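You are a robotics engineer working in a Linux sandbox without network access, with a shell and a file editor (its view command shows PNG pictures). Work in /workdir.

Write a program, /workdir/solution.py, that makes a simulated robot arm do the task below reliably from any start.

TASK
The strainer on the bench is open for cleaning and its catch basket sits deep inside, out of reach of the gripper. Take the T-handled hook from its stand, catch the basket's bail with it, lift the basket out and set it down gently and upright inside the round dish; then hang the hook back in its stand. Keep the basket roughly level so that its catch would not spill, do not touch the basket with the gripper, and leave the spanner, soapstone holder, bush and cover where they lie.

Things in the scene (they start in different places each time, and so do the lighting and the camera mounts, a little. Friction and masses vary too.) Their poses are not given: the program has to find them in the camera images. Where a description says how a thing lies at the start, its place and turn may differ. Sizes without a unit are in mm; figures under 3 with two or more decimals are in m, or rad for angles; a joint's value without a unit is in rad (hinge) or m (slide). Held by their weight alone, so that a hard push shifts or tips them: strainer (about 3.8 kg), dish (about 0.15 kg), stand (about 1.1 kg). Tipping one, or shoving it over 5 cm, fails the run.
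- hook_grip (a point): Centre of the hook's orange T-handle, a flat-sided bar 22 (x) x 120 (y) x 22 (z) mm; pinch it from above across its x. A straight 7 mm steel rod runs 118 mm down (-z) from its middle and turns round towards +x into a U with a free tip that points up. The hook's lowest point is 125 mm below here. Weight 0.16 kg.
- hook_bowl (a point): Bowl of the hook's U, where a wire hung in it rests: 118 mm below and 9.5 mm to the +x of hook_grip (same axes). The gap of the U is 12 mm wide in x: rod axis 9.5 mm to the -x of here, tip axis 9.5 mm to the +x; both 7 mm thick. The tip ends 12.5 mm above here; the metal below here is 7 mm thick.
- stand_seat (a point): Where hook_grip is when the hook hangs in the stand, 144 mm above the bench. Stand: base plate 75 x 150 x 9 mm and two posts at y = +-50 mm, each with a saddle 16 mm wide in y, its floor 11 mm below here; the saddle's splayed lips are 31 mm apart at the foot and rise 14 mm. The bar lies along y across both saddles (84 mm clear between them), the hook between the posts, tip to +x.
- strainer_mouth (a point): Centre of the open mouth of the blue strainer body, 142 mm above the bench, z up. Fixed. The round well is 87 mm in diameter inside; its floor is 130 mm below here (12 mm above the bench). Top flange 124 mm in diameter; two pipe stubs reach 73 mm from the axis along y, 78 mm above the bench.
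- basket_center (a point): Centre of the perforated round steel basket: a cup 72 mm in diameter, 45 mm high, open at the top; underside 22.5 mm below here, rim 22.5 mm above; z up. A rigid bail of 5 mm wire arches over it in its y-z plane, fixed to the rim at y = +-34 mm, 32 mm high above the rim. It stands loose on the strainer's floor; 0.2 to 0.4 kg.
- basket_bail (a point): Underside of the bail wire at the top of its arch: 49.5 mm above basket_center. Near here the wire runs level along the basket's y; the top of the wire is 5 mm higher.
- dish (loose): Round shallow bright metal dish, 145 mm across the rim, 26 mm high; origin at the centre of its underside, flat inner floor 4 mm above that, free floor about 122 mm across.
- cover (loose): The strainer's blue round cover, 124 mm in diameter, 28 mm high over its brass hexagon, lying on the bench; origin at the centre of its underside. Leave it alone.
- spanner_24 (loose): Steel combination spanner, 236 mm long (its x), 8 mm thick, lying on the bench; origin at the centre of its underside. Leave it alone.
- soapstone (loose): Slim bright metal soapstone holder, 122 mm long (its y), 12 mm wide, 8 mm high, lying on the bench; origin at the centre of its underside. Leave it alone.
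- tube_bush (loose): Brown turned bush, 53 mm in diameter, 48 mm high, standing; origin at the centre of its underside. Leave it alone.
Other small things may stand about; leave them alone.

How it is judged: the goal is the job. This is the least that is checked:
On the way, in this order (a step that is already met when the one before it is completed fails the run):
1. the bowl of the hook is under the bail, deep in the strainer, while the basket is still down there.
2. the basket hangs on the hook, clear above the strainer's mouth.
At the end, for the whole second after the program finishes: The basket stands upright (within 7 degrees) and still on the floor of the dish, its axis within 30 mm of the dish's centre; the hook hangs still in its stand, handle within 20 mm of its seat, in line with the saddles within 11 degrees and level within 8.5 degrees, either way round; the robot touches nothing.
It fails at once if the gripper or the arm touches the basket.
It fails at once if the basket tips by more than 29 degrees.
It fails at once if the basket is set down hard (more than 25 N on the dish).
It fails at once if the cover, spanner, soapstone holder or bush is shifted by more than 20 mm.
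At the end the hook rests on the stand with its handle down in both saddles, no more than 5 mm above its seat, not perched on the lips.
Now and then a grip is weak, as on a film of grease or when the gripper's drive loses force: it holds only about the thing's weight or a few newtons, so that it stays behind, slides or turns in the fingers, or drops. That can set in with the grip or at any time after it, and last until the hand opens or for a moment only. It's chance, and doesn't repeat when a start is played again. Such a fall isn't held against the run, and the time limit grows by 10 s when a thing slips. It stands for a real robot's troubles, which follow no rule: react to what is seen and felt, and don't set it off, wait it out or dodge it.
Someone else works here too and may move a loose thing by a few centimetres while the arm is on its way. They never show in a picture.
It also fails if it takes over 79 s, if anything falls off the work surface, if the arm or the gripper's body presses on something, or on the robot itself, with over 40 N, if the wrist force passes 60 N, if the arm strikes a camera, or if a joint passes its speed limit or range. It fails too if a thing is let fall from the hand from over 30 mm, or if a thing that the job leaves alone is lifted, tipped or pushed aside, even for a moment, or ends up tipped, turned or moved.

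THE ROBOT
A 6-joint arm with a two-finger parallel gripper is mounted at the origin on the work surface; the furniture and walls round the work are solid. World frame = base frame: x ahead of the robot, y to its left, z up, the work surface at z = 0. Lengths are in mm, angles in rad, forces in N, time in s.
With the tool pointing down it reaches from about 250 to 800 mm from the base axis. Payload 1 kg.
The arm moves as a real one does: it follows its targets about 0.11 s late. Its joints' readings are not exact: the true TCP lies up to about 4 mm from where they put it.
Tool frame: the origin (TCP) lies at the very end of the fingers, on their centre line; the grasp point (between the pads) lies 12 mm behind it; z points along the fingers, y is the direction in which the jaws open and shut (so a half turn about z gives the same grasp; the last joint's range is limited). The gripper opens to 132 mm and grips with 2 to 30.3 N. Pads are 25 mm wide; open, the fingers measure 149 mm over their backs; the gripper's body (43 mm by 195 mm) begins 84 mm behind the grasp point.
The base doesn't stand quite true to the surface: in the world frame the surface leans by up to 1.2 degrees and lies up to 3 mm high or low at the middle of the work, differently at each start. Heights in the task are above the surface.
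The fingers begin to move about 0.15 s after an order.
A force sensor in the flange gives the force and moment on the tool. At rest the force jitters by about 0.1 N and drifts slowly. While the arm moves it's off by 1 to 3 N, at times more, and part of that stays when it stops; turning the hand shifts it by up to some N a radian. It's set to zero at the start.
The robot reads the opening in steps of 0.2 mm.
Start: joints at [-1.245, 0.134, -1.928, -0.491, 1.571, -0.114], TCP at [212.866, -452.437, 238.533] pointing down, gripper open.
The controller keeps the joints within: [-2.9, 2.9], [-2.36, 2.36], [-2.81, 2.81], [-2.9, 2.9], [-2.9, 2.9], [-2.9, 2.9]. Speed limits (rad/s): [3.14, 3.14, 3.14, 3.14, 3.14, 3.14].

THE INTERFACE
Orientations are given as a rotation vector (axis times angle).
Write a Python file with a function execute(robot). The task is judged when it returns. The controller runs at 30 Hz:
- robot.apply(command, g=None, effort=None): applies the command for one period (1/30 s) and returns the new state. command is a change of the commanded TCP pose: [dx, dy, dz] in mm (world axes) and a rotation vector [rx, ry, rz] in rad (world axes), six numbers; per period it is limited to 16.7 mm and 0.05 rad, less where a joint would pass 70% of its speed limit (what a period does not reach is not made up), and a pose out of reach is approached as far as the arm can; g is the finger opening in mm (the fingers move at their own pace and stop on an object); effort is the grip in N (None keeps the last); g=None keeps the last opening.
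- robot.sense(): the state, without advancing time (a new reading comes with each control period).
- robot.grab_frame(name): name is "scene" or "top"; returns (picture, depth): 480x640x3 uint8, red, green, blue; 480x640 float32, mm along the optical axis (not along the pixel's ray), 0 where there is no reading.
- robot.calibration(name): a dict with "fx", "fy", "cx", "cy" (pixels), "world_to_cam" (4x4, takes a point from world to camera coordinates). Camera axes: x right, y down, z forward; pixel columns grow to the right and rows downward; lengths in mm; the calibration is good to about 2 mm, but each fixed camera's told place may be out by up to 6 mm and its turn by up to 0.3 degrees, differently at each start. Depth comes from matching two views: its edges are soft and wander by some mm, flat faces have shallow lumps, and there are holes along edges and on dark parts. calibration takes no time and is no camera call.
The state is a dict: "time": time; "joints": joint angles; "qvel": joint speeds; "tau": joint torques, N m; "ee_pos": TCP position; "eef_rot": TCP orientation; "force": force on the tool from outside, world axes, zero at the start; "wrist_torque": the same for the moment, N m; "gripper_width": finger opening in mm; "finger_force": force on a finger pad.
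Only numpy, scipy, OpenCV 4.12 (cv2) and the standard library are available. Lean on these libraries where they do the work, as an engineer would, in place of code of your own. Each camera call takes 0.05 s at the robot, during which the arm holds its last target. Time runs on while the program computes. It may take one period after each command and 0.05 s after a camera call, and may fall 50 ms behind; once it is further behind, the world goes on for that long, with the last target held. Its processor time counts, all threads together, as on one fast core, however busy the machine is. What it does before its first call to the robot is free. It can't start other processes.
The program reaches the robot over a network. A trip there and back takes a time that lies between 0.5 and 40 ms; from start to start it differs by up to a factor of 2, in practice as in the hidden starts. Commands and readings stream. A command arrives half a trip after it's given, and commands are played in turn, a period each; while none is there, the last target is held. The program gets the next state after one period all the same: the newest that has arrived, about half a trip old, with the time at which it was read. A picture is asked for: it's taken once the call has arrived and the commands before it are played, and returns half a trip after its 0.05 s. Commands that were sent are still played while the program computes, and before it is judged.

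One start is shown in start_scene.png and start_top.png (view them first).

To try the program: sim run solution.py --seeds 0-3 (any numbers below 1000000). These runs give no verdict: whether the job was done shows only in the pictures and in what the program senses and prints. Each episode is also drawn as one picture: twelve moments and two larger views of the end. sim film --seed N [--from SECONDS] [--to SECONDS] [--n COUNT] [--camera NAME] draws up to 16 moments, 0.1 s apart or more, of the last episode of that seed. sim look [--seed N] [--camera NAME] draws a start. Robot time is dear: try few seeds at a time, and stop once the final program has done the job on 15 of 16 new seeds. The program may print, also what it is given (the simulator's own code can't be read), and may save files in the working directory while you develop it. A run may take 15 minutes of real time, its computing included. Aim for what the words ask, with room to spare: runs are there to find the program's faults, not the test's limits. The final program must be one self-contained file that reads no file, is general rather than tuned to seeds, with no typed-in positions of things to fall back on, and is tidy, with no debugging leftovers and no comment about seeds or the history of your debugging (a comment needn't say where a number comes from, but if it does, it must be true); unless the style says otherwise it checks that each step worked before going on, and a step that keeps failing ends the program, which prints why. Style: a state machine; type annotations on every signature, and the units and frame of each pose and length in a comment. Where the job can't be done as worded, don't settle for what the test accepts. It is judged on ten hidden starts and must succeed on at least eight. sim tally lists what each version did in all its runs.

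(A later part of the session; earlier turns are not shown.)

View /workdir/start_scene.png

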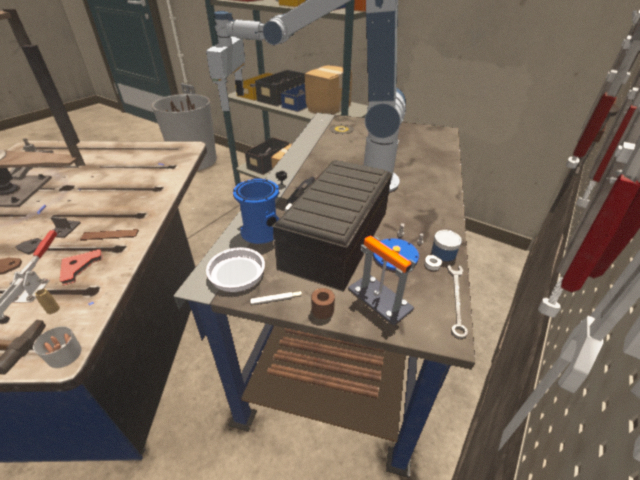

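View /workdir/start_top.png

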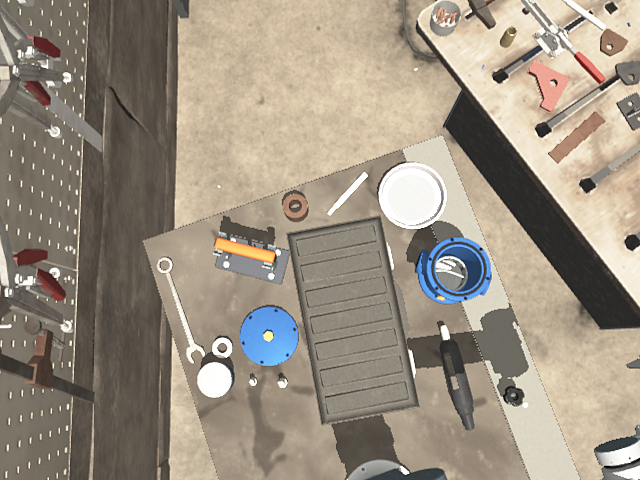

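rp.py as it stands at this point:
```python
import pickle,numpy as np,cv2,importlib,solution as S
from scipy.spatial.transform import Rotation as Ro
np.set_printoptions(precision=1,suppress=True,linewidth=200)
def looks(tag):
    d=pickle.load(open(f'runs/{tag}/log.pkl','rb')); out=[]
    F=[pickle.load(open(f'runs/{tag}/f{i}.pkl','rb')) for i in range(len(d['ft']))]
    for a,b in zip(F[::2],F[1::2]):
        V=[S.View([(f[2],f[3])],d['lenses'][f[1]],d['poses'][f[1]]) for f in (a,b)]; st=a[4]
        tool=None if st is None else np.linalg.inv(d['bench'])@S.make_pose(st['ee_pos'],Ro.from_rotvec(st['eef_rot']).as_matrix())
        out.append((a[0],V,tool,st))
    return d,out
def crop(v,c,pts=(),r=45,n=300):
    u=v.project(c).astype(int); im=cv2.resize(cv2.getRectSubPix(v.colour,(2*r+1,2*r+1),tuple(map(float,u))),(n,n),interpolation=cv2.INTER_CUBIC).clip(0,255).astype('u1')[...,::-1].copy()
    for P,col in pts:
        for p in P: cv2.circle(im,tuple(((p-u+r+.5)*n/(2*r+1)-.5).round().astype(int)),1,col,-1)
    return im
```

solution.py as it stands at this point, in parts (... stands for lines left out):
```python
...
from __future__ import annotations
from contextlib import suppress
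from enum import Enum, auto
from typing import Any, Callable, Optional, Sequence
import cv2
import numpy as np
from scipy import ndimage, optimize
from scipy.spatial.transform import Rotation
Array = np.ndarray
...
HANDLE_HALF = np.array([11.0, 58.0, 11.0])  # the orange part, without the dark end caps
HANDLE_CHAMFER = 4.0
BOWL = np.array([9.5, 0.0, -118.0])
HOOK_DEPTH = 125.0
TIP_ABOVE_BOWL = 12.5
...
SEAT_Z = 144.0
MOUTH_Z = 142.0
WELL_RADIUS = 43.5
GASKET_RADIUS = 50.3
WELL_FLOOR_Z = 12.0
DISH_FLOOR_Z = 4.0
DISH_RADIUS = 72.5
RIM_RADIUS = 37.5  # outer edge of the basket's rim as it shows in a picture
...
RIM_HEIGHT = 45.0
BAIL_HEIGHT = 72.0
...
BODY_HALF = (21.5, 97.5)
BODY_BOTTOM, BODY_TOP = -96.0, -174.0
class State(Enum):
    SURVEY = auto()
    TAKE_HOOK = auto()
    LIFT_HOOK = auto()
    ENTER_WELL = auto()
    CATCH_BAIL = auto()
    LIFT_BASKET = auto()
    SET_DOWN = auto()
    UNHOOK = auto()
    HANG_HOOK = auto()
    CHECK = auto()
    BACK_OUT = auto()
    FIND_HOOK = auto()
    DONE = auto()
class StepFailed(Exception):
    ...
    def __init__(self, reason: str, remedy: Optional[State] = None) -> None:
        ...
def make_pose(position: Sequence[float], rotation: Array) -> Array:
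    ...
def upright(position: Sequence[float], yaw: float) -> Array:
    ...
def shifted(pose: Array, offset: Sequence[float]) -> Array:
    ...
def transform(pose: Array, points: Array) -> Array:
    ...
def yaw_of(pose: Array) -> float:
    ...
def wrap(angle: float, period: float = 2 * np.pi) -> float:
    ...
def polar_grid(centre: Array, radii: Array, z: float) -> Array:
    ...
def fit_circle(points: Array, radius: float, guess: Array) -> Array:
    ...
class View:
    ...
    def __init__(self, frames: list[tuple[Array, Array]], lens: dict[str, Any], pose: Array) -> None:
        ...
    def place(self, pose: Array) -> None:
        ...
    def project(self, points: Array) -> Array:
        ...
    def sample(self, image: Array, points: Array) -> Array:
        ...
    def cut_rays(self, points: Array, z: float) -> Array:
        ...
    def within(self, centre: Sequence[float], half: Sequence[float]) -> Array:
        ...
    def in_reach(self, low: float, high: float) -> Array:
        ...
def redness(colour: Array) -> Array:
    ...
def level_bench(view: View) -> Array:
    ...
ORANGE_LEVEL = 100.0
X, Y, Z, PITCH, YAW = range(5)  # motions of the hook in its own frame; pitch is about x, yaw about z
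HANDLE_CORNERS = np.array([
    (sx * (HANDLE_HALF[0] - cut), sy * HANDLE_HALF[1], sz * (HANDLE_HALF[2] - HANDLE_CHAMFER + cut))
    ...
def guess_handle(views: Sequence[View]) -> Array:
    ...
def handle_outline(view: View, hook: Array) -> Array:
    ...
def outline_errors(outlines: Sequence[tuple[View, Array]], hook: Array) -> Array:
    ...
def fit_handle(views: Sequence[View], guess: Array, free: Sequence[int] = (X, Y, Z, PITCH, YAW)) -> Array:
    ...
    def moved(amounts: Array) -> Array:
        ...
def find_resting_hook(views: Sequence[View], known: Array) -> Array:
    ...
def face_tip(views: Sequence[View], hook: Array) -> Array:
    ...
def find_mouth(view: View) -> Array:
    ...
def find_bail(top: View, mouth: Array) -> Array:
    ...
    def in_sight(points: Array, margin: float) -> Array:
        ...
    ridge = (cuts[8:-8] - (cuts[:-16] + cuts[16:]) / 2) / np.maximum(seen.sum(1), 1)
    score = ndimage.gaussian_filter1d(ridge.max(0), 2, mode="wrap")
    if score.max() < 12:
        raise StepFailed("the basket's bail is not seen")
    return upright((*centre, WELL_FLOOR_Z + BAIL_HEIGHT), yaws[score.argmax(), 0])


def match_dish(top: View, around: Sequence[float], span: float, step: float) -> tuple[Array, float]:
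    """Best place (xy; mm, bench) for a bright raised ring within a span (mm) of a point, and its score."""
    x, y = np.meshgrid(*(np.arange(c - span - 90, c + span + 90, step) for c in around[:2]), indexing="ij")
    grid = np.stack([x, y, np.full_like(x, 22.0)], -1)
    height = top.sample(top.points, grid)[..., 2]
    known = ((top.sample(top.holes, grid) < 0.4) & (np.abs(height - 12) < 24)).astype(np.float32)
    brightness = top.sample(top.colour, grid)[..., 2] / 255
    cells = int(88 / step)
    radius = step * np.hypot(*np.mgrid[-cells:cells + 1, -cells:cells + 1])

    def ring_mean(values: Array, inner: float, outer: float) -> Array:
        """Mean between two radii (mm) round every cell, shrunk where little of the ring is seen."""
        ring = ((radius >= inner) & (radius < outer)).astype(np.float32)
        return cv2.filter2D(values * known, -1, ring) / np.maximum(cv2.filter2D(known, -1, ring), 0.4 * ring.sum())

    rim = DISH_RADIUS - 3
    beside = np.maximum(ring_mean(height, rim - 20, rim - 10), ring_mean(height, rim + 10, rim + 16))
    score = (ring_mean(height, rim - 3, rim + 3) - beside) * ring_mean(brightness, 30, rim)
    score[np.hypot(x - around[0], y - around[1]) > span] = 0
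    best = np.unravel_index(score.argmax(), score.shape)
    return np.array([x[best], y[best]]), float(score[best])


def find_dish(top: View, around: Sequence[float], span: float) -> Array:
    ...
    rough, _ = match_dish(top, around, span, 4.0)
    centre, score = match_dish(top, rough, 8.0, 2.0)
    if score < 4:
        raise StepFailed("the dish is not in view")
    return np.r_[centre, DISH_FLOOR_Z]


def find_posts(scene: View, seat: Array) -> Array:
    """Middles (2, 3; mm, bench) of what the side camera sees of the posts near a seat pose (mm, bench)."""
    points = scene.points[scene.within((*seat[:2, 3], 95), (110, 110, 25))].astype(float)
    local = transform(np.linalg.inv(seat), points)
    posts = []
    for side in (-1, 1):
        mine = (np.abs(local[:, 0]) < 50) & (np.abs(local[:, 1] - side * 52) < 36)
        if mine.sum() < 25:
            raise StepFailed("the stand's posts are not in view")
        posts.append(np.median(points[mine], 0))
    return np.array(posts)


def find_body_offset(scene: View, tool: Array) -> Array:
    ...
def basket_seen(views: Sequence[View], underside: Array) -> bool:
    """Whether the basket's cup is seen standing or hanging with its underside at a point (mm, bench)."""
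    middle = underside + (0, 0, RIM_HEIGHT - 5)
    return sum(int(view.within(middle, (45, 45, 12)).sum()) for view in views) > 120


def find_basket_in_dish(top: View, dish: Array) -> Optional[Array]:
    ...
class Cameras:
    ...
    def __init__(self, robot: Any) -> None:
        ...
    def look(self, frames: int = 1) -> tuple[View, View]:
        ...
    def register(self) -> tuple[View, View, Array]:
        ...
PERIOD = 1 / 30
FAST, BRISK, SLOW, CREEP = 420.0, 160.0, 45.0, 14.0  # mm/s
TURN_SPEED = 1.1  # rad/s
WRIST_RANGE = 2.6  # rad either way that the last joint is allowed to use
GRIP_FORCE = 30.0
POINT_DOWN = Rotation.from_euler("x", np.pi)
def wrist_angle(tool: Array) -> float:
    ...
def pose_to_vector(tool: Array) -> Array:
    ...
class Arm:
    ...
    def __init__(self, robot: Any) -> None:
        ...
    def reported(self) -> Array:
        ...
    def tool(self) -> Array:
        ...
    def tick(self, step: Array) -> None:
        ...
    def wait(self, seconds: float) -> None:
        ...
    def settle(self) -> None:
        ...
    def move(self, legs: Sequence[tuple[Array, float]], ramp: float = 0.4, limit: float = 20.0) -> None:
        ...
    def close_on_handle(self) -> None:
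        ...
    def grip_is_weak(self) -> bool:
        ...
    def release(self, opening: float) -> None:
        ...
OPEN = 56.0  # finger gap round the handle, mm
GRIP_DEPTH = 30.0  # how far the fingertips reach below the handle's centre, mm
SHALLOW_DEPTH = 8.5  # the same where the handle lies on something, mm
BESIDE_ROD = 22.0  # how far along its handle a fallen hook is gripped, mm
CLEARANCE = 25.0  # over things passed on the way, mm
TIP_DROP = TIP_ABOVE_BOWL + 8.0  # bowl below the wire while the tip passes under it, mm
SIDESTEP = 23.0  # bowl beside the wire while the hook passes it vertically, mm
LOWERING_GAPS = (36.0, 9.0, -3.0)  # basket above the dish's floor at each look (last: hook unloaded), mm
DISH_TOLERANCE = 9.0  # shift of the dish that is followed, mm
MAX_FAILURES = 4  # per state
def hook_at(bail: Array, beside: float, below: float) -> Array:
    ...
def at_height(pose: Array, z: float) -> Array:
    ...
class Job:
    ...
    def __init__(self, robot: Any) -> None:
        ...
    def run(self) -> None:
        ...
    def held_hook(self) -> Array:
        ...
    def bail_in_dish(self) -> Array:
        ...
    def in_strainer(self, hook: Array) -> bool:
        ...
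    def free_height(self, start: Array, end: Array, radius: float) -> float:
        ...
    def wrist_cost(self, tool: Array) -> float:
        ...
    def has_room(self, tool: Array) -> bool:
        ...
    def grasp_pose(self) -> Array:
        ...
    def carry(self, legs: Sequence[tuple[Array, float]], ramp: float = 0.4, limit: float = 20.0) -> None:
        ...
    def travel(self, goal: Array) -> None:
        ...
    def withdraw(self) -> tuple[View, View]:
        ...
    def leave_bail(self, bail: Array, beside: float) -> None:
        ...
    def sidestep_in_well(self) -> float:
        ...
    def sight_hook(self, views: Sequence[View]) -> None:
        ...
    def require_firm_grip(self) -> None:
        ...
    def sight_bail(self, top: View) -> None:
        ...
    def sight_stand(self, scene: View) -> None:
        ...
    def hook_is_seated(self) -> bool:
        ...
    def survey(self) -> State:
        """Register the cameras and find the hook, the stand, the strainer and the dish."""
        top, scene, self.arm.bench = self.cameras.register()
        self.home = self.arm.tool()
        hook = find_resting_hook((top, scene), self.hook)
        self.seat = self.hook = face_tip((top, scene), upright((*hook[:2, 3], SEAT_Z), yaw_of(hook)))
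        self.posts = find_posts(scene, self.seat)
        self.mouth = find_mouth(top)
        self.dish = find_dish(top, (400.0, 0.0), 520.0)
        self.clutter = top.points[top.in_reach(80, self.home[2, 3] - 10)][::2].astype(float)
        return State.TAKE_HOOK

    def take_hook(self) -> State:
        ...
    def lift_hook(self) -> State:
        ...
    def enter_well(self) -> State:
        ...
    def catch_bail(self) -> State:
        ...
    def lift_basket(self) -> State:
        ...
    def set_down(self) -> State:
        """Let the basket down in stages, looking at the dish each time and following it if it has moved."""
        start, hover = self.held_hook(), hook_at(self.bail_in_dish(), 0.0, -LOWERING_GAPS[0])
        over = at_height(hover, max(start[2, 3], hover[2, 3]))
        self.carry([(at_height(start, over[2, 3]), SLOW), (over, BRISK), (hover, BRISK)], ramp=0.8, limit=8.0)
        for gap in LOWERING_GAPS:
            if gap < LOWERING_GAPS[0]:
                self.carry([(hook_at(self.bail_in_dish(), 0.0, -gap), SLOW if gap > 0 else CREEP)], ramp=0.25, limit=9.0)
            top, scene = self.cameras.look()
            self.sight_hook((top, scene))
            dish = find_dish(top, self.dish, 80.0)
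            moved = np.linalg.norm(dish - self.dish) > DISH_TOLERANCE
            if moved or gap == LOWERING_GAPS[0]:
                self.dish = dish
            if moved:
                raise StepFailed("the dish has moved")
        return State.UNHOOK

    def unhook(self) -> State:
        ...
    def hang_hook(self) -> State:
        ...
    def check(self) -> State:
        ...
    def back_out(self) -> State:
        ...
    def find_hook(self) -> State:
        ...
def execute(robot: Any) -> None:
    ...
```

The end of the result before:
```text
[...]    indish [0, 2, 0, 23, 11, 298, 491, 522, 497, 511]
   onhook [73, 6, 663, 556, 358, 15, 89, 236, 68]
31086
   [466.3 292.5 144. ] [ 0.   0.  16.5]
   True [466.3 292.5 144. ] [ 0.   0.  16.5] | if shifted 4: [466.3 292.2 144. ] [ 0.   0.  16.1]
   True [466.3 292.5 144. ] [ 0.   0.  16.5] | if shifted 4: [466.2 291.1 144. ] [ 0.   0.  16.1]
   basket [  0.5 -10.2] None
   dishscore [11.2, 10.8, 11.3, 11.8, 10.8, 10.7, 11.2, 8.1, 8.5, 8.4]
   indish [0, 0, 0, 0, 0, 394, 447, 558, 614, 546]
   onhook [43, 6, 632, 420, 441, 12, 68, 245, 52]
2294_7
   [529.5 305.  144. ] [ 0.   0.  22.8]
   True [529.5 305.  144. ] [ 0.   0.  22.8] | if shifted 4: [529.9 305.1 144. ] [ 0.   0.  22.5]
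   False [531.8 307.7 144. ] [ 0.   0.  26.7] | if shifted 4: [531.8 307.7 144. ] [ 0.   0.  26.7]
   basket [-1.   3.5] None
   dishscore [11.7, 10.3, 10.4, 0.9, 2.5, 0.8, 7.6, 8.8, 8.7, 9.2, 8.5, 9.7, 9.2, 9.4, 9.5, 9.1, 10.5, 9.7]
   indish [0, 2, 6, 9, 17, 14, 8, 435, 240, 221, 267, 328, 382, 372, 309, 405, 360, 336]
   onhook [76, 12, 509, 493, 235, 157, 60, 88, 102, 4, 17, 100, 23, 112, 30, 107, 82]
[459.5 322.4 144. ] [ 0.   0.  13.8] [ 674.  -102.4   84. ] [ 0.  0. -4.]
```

```bash
cd /workdir; python3 - <<'E'
s=open('solution.py').read()
def rep(a,b):
    global s
    assert s.count(a)==1,(s.count(a),a); s=s.replace(a,b)
def between(a,b,new):
    global s
    i=s.index(a); j=s.index(b,i); s=s[:i]+new+s[j:]
between("def match_dish(","def find_posts(",'''def match_dish(views: Sequence[View], around: Sequence[float], span: float, step: float) -> tuple[Array, float]:
    """Best place (xy; mm, bench) for a bright raised ring within a span (mm) of a point, and its score."""
    margin = DISH_RADIUS + 16
    cells = 2 * int((span + margin) / step) + 1
    half = cells * step / 2
    masks = [view.within((*around[:2], 12), (half - 0.1, half - 0.1, 22)) for view in views]
    points = np.vstack([view.points[mask] for view, mask in zip(views, masks)])
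    shine = np.concatenate([view.colour[mask][:, 2] for view, mask in zip(views, masks)]) / 255
    cell = ((points[:, :2] - around[:2] + half) / step).astype(int) @ (cells, 1)
    count, height, brightness = (np.bincount(cell, weights, cells ** 2).reshape(cells, cells).astype(np.float32)
                                 for weights in (None, points[:, 2], shine))
    known = np.minimum(count, 1)
    reach = int(margin / step)
    radius = step * np.hypot(*np.mgrid[-reach:reach + 1, -reach:reach + 1])

    def ring_mean(sums: Array, inner: float, outer: float) -> Array:
        """Mean between two radii (mm) round every cell, shrunk where little of the ring is seen."""
        ring = ((radius >= inner) & (radius < outer)).astype(np.float32)
        seen = np.maximum(cv2.filter2D(known, -1, ring), 0.4 * ring.sum())
        return cv2.filter2D(sums / np.maximum(count, 1), -1, ring) / seen

    rim = DISH_RADIUS - 3
    beside = np.maximum(ring_mean(height, rim - 20, rim - 10), ring_mean(height, rim + 10, rim + 16))
    score = (ring_mean(height, rim - 3, rim + 3) - beside) * ring_mean(brightness, 40, rim)
    offsets = step * (np.indices(score.shape) - cells // 2)
    score[np.hypot(*offsets) > span] = 0
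    row, column = np.unravel_index(score.argmax(), score.shape)
    return around[:2] + offsets[:, row, column], float(score[row, column])


def find_dish(views: Sequence[View], around: Sequence[float], span: float) -> Array:
    """Centre of the dish's floor (mm, bench), sought within a span (mm) of a point (mm, bench)."""
    rough, _ = match_dish(views, around, span, 4.0)
    centre, score = match_dish(views, rough, 8.0, 2.0)
    if score < 3:
        raise StepFailed("the dish is not in view")
    return np.r_[centre, DISH_FLOOR_Z]


''')
s=s.replace("find_dish(top, ","find_dish((top, scene), ")
rep('''    middle = underside + (0, 0, RIM_HEIGHT - 5)
    return sum(int(view.within(middle, (45, 45, 12)).sum()) for view in views) > 120''','''    middle = underside + (0, 0, RIM_HEIGHT - 12)
    return sum(int(view.within(middle, (42, 42, 17)).sum()) for view in views) > 130''')
open('solution.py','w').write(s)
E
cat > t8.py <<'E'
from rp import *
import time
for tag in ('35203','26747','98753','23942','25964','26579','31086','2294_7'):
    d,Ls=looks(tag); t0=time.time(); dish=S.find_dish(Ls[0][1],(400,0),520); t1=time.time(); print(tag,dish,t1-t0)
    o=[]
    for t,V,T,_ in Ls:
        r,_=S.match_dish(V,dish,80,4); c,s=S.match_dish(V,r,8,2)
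        o.append(np.r_[c-dish[:2],s,sum(int(v.within(np.r_[c,37],(42,42,17)).sum()) for v in V),0 if T is None else sum(int(v.within(T[:3,3]-9.5*T[:3,1]+(0,0,20-190+33),(42,42,17)).sum()) for v in V)])
    print(np.array(o).T)
print('no dish', S.match_dish(V,(470,150),80,4),S.match_dish(V,(300,-200),80,4))
E
OMP_NUM_THREADS=1 python3 t8.py
```

```text
35203 [658. -86.   4.] 0.10767269134521484
[[   0.     0.     2.     2.     2.     2.    14.    18.    16.    16. ]
 [   0.     2.     0.     0.     0.     2.    -8.   -10.    -8.    -8. ]
 [   9.5    9.     8.7    9.4    8.9    6.7    5.3    3.5    4.6    4.7]
 [   0.     0.     0.     0.     0.   274.   521.   887.   885.   893. ]
 [   0.    54.    11.   564.   593.   656.     9.    59.  1374.    58. ]]
26747 [ 438. -136.    4.] 0.10953664779663086
[[   0.     0.    -2.     0.     0.    -2.     0.    -2.    -2.    -2. ]
 [   0.     0.     0.     0.     0.    -2.    -2.     0.     0.     0. ]
 [  10.9   11.4   10.5    8.5    7.9   10.2   10.1   10.5   10.8   11.4]
 [  13.    20.    17.    64.    38.   215.   665.   807.   804.   832. ]
 [   0.    74.     6.   668.   764.   508.     9.    25.  1000.    47. ]]
98753 [624. -98.   4.] 0.1338343620300293
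[[   0.    -2.    -2.    -2.    -4.    -4.    -2.    -2.     0.    -2. ]
 [   0.    -2.     0.    -2.    -2.    -4.    -2.    -2.    -2.    -2. ]
 [   9.4    9.8    9.     9.5    9.4    8.8    8.5    7.7    8.6    8. ]
 [   0.     0.     0.     0.     0.   159.   520.  1036.  1000.  1062. ]
 [   0.    88.    11.   484.   531.   507.     1.    68.  1309.    91. ]]
23942 [ 474. -138.    4.] 0.10008764266967773
[[   0.     0.     0.     2.     0.     0.    -2.     0.     0.     0. ]
 [   0.    -2.    -2.    -2.     0.    -4.    -4.    -2.    -2.    -2. ]
 [  10.1    9.2    9.5    7.7    8.6    7.5    6.6    9.     9.1    9.1]
 [   4.     4.     8.    30.    40.   250.   895.   994.  1017.  1042. ]
 [   0.    91.    47.   775.   808.   520.     2.   117.  1245.    94. ]]
25964 [ 608. -106.    4.] 0.10783052444458008
[[   0.     0.     0.     0.   -14.   -16.   -16.   -14.   -14.   -14. ]
 [   0.     2.     2.     2.    22.    20.    22.    22.    22.    22. ]
 [   9.2   10.2    9.4   10.1    8.9    6.5    6.3    8.9    7.7    8.8]
 [   0.     0.     0.     0.     0.   297.   828.  1060.  1078.  1052. ]
 [   0.    39.    13.   491.   758.   720.    18.    45.  1417.    48. ]]
26579 [ 472. -174.    4.] 0.11867809295654297
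[[   0.     0.     0.     0.     2.     2.     0.     0.    -2.     0. ]
 [   0.     2.     0.     0.     0.     0.     0.     2.     0.     2. ]
 [   9.4    9.8    9.     8.9    9.2    7.6    7.8    9.2   10.     9.3]
 [   1.     3.     5.    42.    38.   305.   873.   960.   942.   953. ]
 [   0.    92.     7.   789.   978.   660.    19.    77.  1130.    72. ]]
31086 [630. -94.   4.] 0.09275507926940918
[[   0.     0.     0.     2.     0.     2.     2.     2.     2.     2. ]
 [   0.     0.     0.     0.     0.    -2.     0.    -2.    -2.    -2. ]
 [   9.9    9.9   10.3   10.4    9.7    7.     8.6    7.8    7.6    8.4]
 [   0.     0.     0.     0.     0.   385.   762.  1040.  1092.  1027. ]
 [   0.    47.    15.   648.   765.   767.    12.    40.  1217.    51. ]]
2294_7 [ 464. -178.    4.] 0.10448789596557617
[[  0.    0.   -2.    2.    2.    2.    2.   -2.   -2.   -2.   -2.   -2.    0.   -2.    0.   -2.    0.    0. ]
 [  0.    0.    0.    0.    0.    0.    0.   -2.   -2.    0.    0.    0.   -2.    0.   -2.    0.    0.    0. ]
 [ 11.1  10.3  10.4   3.2   4.2   3.2   6.2   8.3   8.6   8.8   8.8   9.9   9.6   9.8   9.7   9.6  10.5   9.9]
 [  6.    7.   16.   15.   21.   20.   28.  565.  405.  381.  493.  648.  667.  695.  591.  736.  666.  635. ]
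 [  0.   72.   27.  535.  486.  219.  535.  175.  160.  243.    7.   39.  137.   70.  152.   76.  132.  107. ]]
no dish (array([470, 142]), 1.7473809719085693) (array([ 368, -204]), 2.5184378623962402)
```

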